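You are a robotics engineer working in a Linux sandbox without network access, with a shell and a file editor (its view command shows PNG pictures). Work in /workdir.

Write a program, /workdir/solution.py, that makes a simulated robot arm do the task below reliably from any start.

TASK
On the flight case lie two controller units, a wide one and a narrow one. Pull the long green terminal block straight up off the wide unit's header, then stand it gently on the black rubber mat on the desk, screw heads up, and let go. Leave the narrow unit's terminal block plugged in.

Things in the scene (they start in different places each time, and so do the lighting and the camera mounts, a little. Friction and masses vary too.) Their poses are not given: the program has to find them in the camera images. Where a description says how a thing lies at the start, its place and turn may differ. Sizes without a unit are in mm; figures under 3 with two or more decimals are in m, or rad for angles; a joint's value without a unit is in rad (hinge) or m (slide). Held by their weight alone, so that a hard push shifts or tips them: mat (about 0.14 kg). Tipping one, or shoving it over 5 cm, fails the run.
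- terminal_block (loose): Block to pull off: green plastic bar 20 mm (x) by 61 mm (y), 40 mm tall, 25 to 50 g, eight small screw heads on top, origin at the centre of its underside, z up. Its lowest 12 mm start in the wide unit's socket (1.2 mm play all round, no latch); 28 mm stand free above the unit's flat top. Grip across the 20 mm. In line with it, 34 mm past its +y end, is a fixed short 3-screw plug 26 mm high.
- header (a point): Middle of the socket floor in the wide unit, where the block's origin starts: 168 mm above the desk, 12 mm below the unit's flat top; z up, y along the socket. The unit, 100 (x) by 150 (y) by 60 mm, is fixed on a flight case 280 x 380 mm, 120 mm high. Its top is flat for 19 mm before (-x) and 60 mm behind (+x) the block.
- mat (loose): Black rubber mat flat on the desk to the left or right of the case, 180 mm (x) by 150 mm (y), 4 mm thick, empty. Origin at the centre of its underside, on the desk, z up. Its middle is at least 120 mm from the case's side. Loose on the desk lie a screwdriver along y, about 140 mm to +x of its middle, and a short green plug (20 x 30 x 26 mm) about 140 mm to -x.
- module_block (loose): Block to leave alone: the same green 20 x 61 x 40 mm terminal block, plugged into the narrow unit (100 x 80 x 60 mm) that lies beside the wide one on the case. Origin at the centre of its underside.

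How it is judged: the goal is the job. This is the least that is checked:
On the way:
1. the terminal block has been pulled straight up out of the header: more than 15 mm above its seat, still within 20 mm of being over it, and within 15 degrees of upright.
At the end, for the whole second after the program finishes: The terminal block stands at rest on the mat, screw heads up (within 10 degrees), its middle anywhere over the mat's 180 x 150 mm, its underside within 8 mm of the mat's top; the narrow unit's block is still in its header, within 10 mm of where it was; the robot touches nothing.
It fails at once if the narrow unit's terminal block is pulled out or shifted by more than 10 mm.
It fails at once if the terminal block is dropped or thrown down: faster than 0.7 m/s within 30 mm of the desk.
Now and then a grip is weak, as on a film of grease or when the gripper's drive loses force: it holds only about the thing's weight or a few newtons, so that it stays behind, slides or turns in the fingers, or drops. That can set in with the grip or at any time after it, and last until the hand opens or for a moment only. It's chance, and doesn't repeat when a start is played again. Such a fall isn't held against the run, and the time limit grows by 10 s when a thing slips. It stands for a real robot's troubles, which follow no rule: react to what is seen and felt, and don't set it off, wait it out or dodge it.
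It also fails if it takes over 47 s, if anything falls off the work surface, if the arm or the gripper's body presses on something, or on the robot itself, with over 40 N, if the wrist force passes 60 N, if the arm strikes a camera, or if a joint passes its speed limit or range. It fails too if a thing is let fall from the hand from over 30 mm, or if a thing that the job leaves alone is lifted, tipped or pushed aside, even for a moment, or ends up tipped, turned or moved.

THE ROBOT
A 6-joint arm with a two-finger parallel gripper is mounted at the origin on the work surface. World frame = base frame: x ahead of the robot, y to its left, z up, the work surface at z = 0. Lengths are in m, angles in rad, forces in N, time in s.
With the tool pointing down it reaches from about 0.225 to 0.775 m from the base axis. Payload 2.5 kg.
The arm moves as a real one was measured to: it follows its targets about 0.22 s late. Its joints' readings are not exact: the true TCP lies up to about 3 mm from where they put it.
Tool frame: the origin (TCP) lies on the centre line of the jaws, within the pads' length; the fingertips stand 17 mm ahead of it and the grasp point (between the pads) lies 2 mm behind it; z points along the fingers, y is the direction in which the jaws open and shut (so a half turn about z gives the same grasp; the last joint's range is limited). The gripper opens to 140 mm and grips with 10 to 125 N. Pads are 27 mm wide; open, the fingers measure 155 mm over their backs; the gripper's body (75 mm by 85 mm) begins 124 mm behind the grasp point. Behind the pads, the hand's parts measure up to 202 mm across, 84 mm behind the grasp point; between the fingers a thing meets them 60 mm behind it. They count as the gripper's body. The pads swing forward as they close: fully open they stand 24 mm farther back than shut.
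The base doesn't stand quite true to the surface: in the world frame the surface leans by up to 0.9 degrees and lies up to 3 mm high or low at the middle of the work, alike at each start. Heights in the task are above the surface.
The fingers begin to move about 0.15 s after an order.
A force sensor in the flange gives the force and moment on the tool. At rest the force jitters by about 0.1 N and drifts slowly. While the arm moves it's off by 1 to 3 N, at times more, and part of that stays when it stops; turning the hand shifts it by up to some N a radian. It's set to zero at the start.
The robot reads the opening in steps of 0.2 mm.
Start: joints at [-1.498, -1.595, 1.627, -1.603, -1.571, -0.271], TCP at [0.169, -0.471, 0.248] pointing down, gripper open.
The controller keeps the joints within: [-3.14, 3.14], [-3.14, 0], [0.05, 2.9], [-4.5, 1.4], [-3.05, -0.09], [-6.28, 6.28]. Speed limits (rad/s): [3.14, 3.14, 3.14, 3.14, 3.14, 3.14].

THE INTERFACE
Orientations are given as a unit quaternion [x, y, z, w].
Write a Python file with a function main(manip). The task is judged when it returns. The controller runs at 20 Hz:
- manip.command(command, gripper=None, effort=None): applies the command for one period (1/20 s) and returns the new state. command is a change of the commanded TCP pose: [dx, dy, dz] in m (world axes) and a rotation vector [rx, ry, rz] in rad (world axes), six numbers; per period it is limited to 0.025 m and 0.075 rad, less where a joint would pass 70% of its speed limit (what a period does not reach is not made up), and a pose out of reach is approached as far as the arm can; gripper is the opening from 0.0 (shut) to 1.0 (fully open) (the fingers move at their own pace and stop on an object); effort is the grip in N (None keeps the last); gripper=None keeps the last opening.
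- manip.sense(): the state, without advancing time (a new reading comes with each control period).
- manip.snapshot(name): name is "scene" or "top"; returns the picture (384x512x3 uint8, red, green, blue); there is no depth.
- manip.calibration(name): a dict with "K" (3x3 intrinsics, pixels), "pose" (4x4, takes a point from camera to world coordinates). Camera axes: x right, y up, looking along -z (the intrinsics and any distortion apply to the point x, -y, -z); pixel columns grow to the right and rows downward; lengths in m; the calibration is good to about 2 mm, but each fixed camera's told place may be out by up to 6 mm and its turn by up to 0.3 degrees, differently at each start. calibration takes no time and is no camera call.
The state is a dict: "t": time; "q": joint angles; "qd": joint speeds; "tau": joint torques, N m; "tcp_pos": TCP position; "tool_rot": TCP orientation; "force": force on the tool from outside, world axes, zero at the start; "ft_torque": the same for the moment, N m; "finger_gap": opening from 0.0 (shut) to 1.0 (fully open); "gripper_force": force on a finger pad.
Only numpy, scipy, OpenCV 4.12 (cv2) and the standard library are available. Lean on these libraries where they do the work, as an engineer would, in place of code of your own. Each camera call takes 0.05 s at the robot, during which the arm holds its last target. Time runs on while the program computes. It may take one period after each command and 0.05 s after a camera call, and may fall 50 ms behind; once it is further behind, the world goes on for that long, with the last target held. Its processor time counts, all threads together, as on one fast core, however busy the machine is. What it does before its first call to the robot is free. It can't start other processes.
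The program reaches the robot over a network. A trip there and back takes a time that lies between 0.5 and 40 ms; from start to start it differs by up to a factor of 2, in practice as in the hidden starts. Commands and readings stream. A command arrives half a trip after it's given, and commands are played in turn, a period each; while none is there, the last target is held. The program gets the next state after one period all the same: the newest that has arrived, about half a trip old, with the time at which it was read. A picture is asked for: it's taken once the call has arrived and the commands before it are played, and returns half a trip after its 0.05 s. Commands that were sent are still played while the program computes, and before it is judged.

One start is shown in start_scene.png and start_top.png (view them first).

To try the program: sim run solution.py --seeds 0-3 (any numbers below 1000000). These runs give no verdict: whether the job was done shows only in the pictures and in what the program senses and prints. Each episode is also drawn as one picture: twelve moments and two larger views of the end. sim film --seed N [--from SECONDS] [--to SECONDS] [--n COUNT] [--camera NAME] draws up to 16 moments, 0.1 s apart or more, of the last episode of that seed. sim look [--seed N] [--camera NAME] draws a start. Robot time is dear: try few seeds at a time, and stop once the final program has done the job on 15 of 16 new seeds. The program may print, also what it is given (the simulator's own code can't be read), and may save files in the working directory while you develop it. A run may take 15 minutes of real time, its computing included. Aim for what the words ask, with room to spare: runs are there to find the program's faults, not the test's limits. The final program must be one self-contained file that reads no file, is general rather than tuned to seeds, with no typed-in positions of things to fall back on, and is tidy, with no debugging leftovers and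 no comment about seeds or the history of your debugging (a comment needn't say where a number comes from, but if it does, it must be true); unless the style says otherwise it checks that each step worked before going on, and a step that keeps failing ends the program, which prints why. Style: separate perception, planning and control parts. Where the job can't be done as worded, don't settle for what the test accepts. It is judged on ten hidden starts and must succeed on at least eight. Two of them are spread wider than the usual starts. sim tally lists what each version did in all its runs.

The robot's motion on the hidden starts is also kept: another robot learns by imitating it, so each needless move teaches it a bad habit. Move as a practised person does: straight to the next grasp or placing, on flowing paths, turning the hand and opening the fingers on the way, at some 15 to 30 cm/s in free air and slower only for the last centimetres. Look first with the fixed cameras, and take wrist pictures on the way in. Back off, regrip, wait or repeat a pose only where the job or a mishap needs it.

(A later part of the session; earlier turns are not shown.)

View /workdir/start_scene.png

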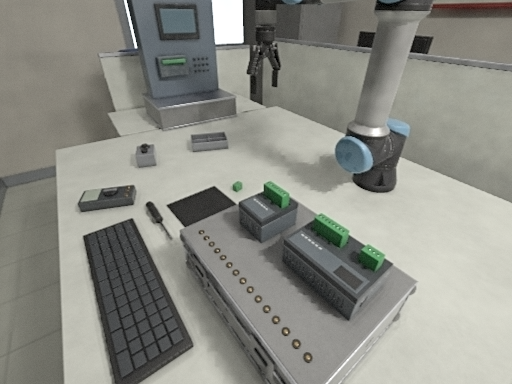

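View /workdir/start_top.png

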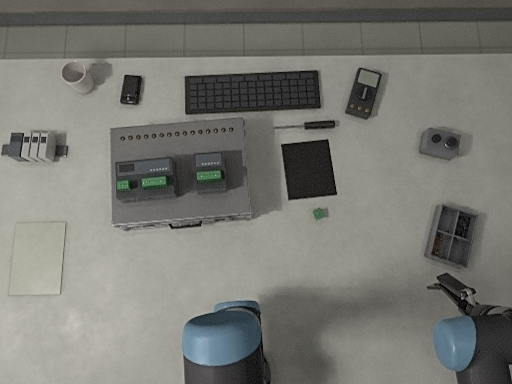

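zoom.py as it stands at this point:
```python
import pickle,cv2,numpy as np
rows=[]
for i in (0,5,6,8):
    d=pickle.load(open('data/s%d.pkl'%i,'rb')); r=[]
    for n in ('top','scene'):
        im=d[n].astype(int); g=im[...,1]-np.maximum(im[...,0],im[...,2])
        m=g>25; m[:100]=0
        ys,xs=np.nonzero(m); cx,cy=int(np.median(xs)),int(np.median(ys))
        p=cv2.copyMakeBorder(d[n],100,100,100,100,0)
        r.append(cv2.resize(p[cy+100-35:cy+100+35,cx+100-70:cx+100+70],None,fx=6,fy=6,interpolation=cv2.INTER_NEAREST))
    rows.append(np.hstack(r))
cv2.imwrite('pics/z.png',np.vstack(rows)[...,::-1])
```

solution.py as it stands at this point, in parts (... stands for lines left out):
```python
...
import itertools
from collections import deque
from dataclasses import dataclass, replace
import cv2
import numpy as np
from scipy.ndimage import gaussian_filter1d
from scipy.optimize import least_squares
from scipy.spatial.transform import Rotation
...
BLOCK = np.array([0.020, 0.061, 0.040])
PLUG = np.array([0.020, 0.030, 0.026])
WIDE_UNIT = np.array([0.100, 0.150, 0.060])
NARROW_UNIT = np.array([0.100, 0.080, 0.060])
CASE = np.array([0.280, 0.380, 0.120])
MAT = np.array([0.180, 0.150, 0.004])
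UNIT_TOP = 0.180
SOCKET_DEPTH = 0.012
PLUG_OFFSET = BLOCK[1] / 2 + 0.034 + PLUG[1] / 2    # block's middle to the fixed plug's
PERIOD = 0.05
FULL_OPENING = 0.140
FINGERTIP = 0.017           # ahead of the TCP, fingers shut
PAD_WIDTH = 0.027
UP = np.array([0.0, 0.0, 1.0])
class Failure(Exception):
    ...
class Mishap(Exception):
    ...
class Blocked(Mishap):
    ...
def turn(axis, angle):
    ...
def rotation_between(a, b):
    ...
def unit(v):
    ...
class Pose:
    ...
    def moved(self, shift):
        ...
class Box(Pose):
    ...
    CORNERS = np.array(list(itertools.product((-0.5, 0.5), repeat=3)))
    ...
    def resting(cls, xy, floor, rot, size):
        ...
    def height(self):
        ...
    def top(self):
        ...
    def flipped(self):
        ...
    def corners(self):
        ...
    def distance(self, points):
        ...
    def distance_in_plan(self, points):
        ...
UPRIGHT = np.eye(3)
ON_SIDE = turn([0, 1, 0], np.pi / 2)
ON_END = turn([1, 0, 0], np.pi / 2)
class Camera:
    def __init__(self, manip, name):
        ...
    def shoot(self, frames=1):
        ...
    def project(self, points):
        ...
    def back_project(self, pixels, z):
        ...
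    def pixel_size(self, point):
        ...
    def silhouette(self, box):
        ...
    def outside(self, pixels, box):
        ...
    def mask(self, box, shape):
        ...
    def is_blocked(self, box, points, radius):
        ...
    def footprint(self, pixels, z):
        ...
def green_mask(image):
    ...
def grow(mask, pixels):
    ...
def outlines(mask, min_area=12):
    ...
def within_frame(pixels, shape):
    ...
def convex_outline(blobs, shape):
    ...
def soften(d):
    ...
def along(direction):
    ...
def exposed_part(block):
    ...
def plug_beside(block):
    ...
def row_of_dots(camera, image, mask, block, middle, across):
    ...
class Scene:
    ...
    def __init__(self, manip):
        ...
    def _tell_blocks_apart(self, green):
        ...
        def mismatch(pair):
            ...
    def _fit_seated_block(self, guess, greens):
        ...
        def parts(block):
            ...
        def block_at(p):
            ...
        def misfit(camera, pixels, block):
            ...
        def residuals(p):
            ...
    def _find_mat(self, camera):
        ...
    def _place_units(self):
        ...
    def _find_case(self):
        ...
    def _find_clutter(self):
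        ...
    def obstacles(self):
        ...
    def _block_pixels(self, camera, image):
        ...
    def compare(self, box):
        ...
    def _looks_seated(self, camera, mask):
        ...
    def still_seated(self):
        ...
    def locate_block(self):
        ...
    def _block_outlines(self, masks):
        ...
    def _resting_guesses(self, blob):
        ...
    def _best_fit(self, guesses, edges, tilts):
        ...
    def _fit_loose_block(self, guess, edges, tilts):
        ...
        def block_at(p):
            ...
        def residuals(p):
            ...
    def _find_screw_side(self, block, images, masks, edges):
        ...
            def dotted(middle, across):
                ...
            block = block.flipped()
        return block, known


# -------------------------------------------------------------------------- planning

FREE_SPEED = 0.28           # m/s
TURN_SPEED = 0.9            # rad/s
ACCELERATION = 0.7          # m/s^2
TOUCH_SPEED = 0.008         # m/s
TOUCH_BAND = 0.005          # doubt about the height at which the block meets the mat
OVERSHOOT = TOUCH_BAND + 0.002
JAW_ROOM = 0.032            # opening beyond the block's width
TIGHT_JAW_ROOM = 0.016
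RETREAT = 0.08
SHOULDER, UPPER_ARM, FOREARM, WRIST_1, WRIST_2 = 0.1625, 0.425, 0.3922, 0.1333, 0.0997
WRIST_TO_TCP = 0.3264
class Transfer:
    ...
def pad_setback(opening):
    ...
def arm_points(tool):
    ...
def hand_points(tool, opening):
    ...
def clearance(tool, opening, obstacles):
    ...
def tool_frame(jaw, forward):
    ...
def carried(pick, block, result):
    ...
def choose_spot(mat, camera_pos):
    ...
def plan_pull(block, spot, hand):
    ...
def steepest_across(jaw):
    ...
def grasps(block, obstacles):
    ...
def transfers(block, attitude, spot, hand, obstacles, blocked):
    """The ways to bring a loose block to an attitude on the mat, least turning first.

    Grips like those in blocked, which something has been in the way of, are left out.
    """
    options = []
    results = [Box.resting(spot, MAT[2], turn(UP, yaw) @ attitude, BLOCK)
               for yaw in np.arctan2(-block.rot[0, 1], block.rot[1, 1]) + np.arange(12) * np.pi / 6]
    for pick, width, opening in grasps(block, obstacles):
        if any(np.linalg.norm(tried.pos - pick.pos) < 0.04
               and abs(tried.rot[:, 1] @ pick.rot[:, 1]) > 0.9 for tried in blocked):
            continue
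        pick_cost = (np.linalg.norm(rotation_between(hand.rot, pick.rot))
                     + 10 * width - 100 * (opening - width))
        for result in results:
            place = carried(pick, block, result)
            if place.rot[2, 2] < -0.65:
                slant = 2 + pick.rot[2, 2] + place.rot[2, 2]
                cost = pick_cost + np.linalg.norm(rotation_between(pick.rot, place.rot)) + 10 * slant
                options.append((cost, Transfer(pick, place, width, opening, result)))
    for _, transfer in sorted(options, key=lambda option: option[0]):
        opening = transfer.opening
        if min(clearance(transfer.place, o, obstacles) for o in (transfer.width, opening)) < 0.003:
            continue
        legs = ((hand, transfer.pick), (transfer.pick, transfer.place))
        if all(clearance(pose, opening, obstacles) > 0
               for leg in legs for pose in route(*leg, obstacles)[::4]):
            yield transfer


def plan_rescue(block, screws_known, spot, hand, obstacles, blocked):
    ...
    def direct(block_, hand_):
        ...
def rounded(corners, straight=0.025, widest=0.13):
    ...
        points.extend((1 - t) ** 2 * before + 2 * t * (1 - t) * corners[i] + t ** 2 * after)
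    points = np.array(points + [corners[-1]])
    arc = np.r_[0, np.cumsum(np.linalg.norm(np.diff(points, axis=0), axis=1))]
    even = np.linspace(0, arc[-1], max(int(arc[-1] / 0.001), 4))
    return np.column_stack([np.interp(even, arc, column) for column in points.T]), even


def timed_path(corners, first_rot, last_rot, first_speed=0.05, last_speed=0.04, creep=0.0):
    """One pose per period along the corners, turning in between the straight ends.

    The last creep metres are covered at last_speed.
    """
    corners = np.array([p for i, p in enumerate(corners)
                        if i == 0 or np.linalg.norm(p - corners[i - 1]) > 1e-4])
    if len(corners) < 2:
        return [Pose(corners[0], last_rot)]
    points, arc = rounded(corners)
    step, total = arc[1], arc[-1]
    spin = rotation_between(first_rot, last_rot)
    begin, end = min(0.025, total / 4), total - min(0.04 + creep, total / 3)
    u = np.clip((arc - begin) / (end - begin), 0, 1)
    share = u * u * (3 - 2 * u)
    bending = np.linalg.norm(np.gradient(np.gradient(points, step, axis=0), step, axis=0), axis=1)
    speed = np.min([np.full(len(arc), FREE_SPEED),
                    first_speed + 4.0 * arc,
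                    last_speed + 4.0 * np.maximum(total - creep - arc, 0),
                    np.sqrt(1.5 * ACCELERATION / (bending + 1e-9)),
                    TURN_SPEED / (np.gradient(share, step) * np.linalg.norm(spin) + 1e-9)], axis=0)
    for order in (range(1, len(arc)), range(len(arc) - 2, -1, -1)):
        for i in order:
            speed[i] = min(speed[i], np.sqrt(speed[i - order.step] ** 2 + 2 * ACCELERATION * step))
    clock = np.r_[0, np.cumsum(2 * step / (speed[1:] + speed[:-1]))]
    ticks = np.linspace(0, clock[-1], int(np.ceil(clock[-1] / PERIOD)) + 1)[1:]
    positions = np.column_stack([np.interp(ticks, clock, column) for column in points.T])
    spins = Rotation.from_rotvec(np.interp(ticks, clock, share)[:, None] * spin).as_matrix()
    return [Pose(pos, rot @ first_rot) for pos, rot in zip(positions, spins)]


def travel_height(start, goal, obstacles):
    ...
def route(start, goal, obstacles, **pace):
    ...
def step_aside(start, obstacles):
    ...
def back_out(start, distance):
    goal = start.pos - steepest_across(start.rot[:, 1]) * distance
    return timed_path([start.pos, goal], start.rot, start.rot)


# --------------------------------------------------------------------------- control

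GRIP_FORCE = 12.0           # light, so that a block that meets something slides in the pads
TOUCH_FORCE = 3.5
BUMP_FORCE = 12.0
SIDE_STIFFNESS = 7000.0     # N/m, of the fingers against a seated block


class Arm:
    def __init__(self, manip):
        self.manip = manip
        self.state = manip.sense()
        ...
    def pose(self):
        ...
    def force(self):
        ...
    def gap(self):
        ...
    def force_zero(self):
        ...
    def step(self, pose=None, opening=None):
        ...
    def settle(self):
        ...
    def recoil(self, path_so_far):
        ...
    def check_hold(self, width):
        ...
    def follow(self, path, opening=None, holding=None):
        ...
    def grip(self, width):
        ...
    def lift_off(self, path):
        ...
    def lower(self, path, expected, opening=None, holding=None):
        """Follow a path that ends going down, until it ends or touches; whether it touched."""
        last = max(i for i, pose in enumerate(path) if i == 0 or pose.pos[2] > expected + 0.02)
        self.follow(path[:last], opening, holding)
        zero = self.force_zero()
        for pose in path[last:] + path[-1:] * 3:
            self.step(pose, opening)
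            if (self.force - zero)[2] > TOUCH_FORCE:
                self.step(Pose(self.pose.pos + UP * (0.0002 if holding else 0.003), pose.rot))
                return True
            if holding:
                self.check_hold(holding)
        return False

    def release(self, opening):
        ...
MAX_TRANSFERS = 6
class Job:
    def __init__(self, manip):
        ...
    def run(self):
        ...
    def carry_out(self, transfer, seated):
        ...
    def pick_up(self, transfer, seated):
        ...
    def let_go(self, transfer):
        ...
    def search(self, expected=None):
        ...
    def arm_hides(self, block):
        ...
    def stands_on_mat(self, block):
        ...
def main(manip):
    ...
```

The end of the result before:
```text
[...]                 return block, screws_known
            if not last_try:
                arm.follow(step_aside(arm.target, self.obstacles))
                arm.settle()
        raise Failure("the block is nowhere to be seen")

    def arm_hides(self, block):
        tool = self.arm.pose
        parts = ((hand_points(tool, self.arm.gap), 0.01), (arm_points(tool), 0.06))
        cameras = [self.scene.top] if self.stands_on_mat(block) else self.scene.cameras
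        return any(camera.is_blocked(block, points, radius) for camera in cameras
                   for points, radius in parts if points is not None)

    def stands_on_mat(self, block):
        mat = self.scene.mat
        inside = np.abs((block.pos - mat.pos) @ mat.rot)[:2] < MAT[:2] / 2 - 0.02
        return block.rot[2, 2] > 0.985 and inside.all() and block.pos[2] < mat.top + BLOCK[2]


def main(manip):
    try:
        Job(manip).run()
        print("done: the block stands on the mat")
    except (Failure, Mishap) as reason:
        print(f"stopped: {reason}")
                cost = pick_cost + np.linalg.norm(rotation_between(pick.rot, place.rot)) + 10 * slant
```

```bash
cd /workdir; python3 - <<'E'
t=open('solution.py').read()
def rep(a,b):
    global t
    assert t.count(a)==1,a
    t=t.replace(a,b)
rep("""            if (self.force - zero)[2] > TOUCH_FORCE:
""","""            early = self.pose.pos[2] > expected + OVERSHOOT
            if (self.force - zero)[2] > (EARLY_TOUCH_FORCE if early else TOUCH_FORCE):
""")
rep("TOUCH_FORCE = 3.5\n","TOUCH_FORCE = 3.5\nEARLY_TOUCH_FORCE = 8.0     # higher up the arm is faster and the force reading noisier\n")
rep("""                cost = pick_cost + np.linalg.norm(rotation_between(pick.rot, place.rot)) + 10 * slant
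""","""                turning = np.linalg.norm(rotation_between(pick.rot, place.rot))
                cost = pick_cost + turning + 10 * slant
""")
rep("first_speed=0.05, last_speed","last_speed")
rep("first_speed + 4.0 * arc","START_SPEED + 4.0 * arc")
rep("TURN_SPEED = 0.9 ","START_SPEED = 0.05          # m/s\nTURN_SPEED = 0.9 ")
open('solution.py','w').write(t)
E
cat > ends.py <<'E'
import sys,re,cv2,numpy as np
fs=re.findall(r'seed (\d+) drawn, picture: (\S+)',open(sys.argv[1]).read()); T=[]
for s,f in fs:
    im=cv2.imread(f)[675:]; cv2.putText(im,s,(610,440),0,1,(0,0,255),2); T.append(im[:,600:] if len(sys.argv)<3 else im)
while len(T)%3: T.append(T[0]*0)
cv2.imwrite('pics/z.png',np.vstack([np.hstack(T[k:k+3]) for k in range(0,len(T),3)]))
E
sim run solution.py --seeds 100-105 > a.log; grep -v -e drawn -e printed a.log | sed 's/(forces smoothed.*limit)//'; python3 ends.py a.log
```

View /workdir/pics/z.png

```text
seed 100: ran (10.11 s)
  peaks : {'wrist_N': 10.92, 'joint_speed': 0.32}
    done: the block stands on the mat
seed 101: ran (9.76 s)
  peaks : {'wrist_N': 12.27, 'joint_speed': 0.28}
    done: the block stands on the mat
seed 102: ran (11.36 s)
  peaks : {'wrist_N': 19.86, 'joint_speed': 0.34}
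    done: the block stands on the mat
seed 103: ran (10.16 s)
  peaks : {'wrist_N': 19.32, 'joint_speed': 0.31}
    done: the block stands on the mat
seed 104: ran (10.46 s)
  peaks : {'wrist_N': 8.71, 'joint_speed': 0.3}
    done: the block stands on the mat
seed 105: ran (11.16 s)
  peaks : {'wrist_N': 19.18, 'joint_speed': 0.31}
    done: the block stands on the mat
6 run
```

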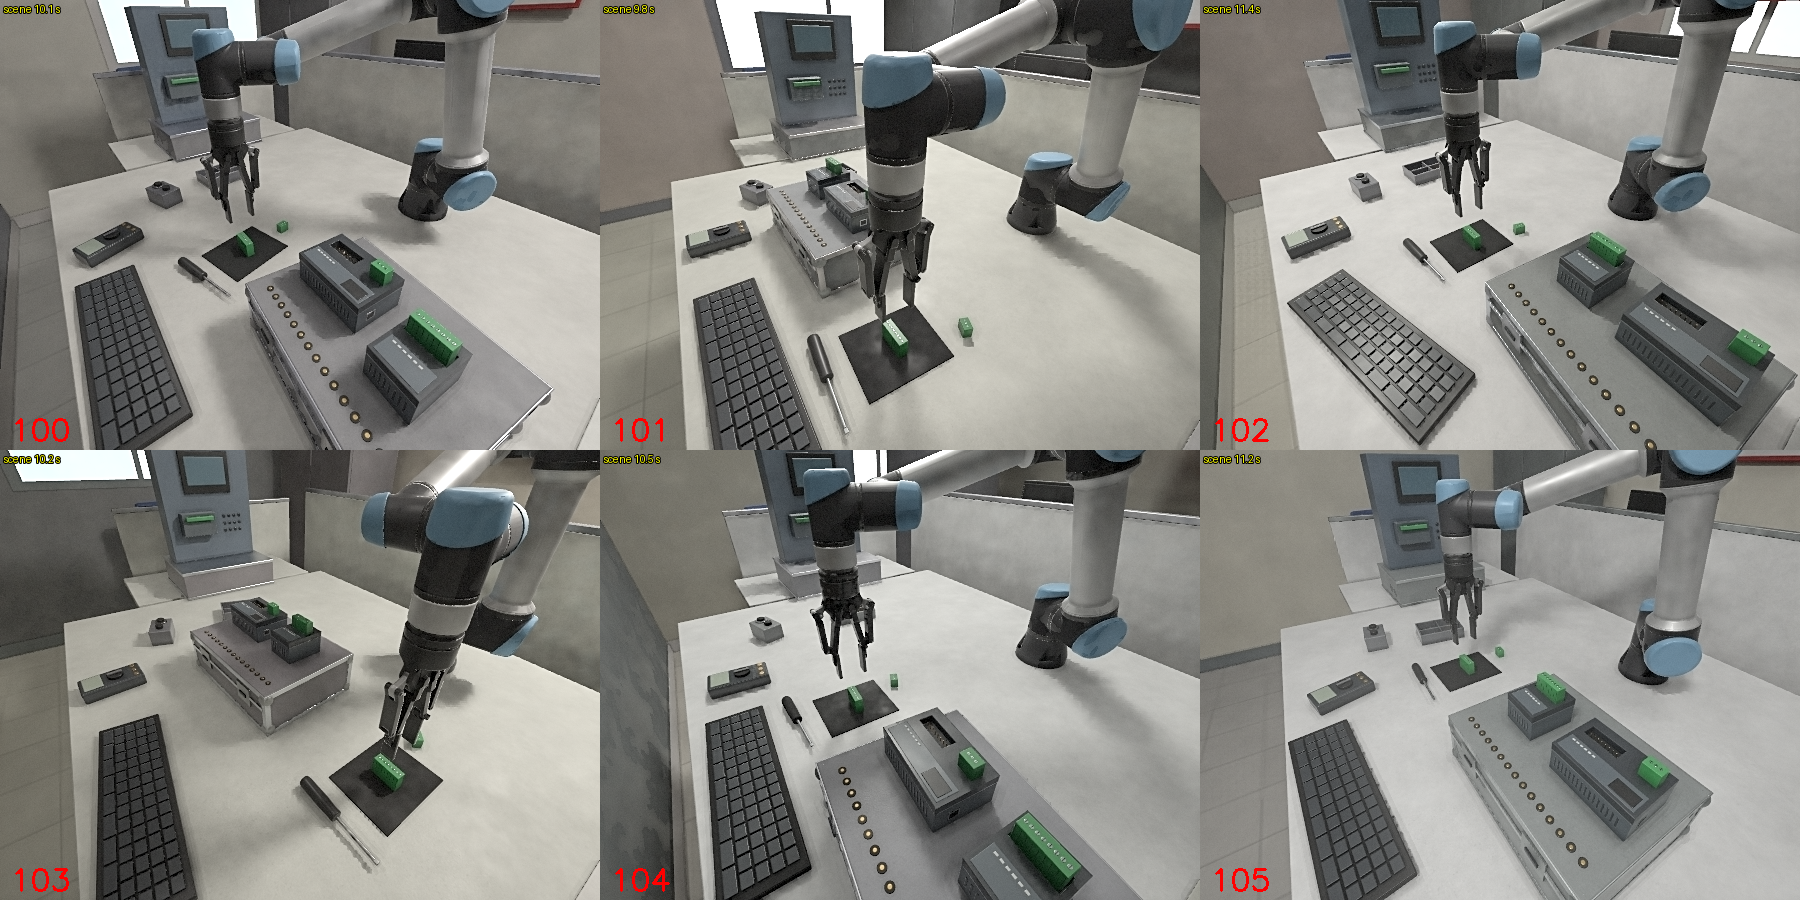

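```bash
cd /workdir; sim run solution.py --seeds 106-110 > a.log; sim run solution.py --seeds 111-115 >> a.log; grep -v -e drawn -e printed a.log | sed 's/(forces smoothed.*limit)//'; python3 ends.py a.log
```

View /workdir/pics/z.png

```text
seed 106: ran (10.11 s)
  peaks : {'wrist_N': 8.84, 'joint_speed': 0.29}
    done: the block stands on the mat
seed 107: ran (10.11 s)
  peaks : {'wrist_N': 13.6, 'joint_speed': 0.27}
    done: the block stands on the mat
seed 108: ran (11.76 s)
  peaks : {'wrist_N': 18.59, 'joint_speed': 0.33}
    4.8 s: the grip gave way; gripping again
    done: the block stands on the mat
seed 109: ran (10.81 s)
  peaks : {'wrist_N': 15.33, 'joint_speed': 0.29}
    done: the block stands on the mat
seed 110: ran (10.96 s)
  peaks : {'wrist_N': 25.11, 'joint_speed': 0.27}
    done: the block stands on the mat
5 run
seed 111: ran (11.06 s)
  peaks : {'wrist_N': 21.42, 'joint_speed': 0.33}
    done: the block stands on the mat
seed 112: ran (10.36 s)
  peaks : {'wrist_N': 16.04, 'joint_speed': 0.32}
    done: the block stands on the mat
seed 113: ran (10.61 s)
  peaks : {'wrist_N': 13.77, 'joint_speed': 0.31}
    done: the block stands on the mat
seed 114: ran (9.86 s)
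  peaks : {'wrist_N': 13.04, 'joint_speed': 0.27}
    done: the block stands on the mat
seed 115: ran (10.11 s)
  peaks : {'wrist_N': 14.2, 'joint_speed': 0.29}
    done: the block stands on the mat
5 run
```

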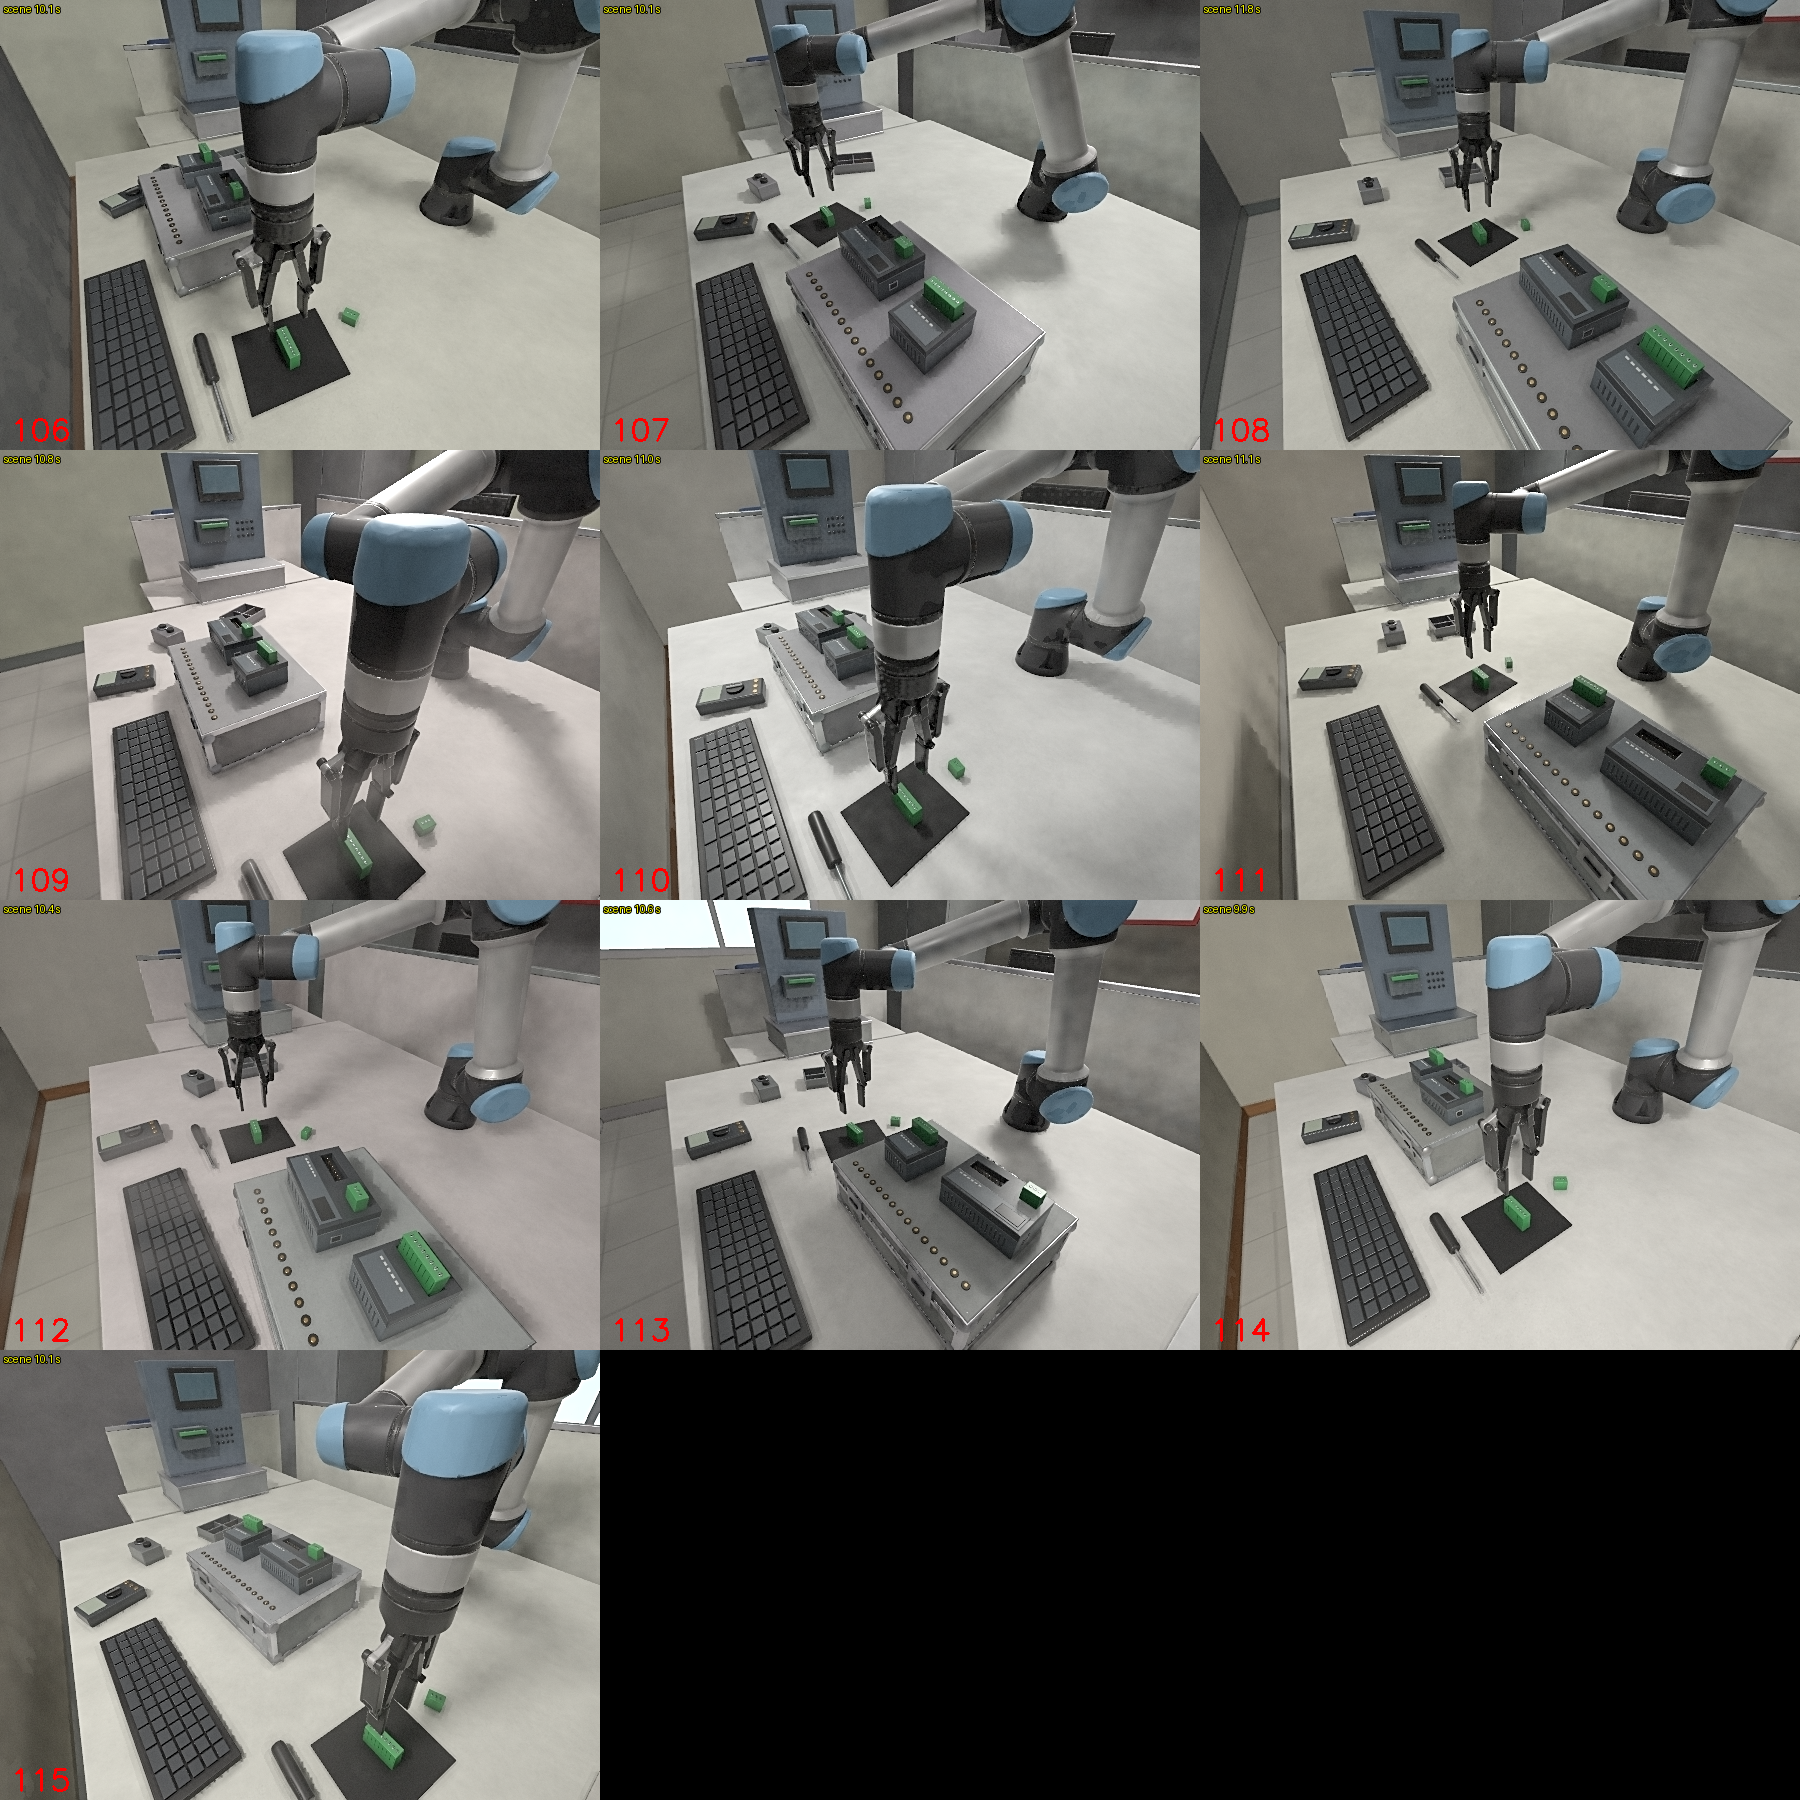

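```bash
cd /workdir; python3 - <<'E'
import pickle,numpy as np, solution as S
for seed,t in ((15,9),(11,9),(7,6.5),(14,18.5)):
    L,I,C=pickle.load(open('data/r%d.pkl'%seed,'rb'))
    class M:
        late=False;n=0
        def calibration(s,n): return C[n]
        def snapshot(s,n):
            s.n+=1; c=[x[2] for x in I if x[1]==n and (x[0]>t if s.late else True)]
            return c[s.n%3 if s.late else 0]
    m=M(); sc=S.Scene(m); m.late=True; m.n=0; b,k=sc.locate_block(); print(seed,b.pos.round(3),b.rot[:,2].round(1),k,'shots',m.n)
    hand=S.Pose(np.array([.35,-.2,.27]),S.tool_frame(np.array([1.,0,0]),-S.UP)); a=(b,k,S.choose_spot(sc.mat,sc.side.pos),hand,sc.obstacles())
    x=S.plan_rescue(*a,[])
    try: print('   width',x.width,'-> if blocked',S.plan_rescue(*a,[x.pick]).width)
    except S.Failure as e: print('   ',x.width,e)
E
grep -n "print\|open(\|seed" solution.py; awk 'length>100' solution.py; wc -l solution.py; sim tally | tail -20
```

```text
15 [ 0.549 -0.499  0.01 ] [-0.9  0.5 -0. ] True shots 7
   width 0.061 -> if blocked 0.04
11 [ 0.716 -0.097  0.01 ] [-1.  -0.2 -0. ] True shots 7
   width 0.061 -> if blocked 0.04
7 [0.568 0.012 0.01 ] [ 0.5 -0.9  0. ] True shots 7
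   width 0.061 -> if blocked 0.04
14 [0.561 0.216 0.025] [0. 0. 1.] True shots 7
   width 0.061 -> if blocked 0.02
159:    def footprint(self, pixels, z):
258:        shapes = [self.top.footprint(blob, UNIT_TOP + 0.02) for blob in blobs]
279:        loose = [self.top.footprint(blobs[i], PLUG[2] / 2) for i in short if i != pair[1]]
327:                middle, sides, axis = camera.footprint(blob, MAT[2])
375:        shapes = [self.top.footprint(blob, 0.02) for blob in outlines(dark, 40)
463:            xy, _, axis = self.top.footprint(blob, floor + 0.015)
959:                print(f"{self.arm.state['t']:.1f} s: {mishap}")
1003:            print(f"{arm.state['t']:.1f} s: the grip gave way; gripping again")
1050:        print("done: the block stands on the mat")
1052:        print(f"stopped: {reason}")
1052 solution.py
version 1, cap.py: 1 runs, on seeds 0; peak wrist force 0 N, highest fall 0 mm, largest shift of a thing to be left alone 0 mm
version 2, cap.py: 12 runs, on seeds 0-11; peak wrist force 0 N, highest fall 0 mm, largest shift of a thing to be left alone 0 mm
version 3, exp1.py: 1 runs, on seeds 0; peak wrist force 62 N, highest fall 0 mm, largest shift of a thing to be left alone 0 mm
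version 4, exp1.py: 1 runs, on seeds 0; peak wrist force 26 N, highest fall 0 mm, largest shift of a thing to be left alone 0 mm
version 5, exp2.py: 1 runs, on seeds 0; peak wrist force 40 N, highest fall 0 mm, largest shift of a thing to be left alone 0 mm
version 6, dev.py: 6 runs, on seeds 0-5; peak wrist force 20 N, highest fall 0 mm, largest shift of a thing to be left alone 0 mm
version 7, dev.py: 3 runs, on seeds 2-4; peak wrist force 21 N, highest fall 168 mm, largest shift of a thing to be left alone 0 mm
version 8, dev.py: 6 runs, on seeds 6-11; peak wrist force 19 N, highest fall 202 mm, largest shift of a thing to be left alone 160 mm
version 9, dev.py: 1 runs, on seeds 0; peak wrist force 2 N, highest fall 0 mm, largest shift of a thing to be left alone 0 mm
version 10, dev.py: 6 runs, on seeds 6-11; peak wrist force 27 N, highest fall 192 mm, largest shift of a thing to be left alone 160 mm
version 11, dev.py: 5 runs, on seeds 6,12-15; peak wrist force 45 N, highest fall 182 mm, largest shift of a thing to be left alone 1 mm
version 12, solution.py as it stands: 16 runs, on seeds 100-115; peak wrist force 25 N, highest fall 0 mm, largest shift of a thing to be left alone 0 mm
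```

```bash
cd /workdir; python3 - <<'E'
import pickle,numpy as np,cv2
T=[]
for seed in (7,8,9,10,11):
    L,I,C=pickle.load(open('data/r%d.pkl'%seed,'rb')); tops=[x for x in I if x[1]=='top']
    sel=[tops[0],tops[4],tops[-1]]; row=[]
    for t,_,im in sel:
        im=im[40:300].copy(); cv2.putText(im,'%d t=%.1f'%(seed,t),(4,250),0,.6,(255,0,0),2); row.append(im)
    T.append(np.hstack(row))
cv2.imwrite('pics/z.png',np.vstack(T)[...,::-1])
E
```

View /workdir/pics/z.png

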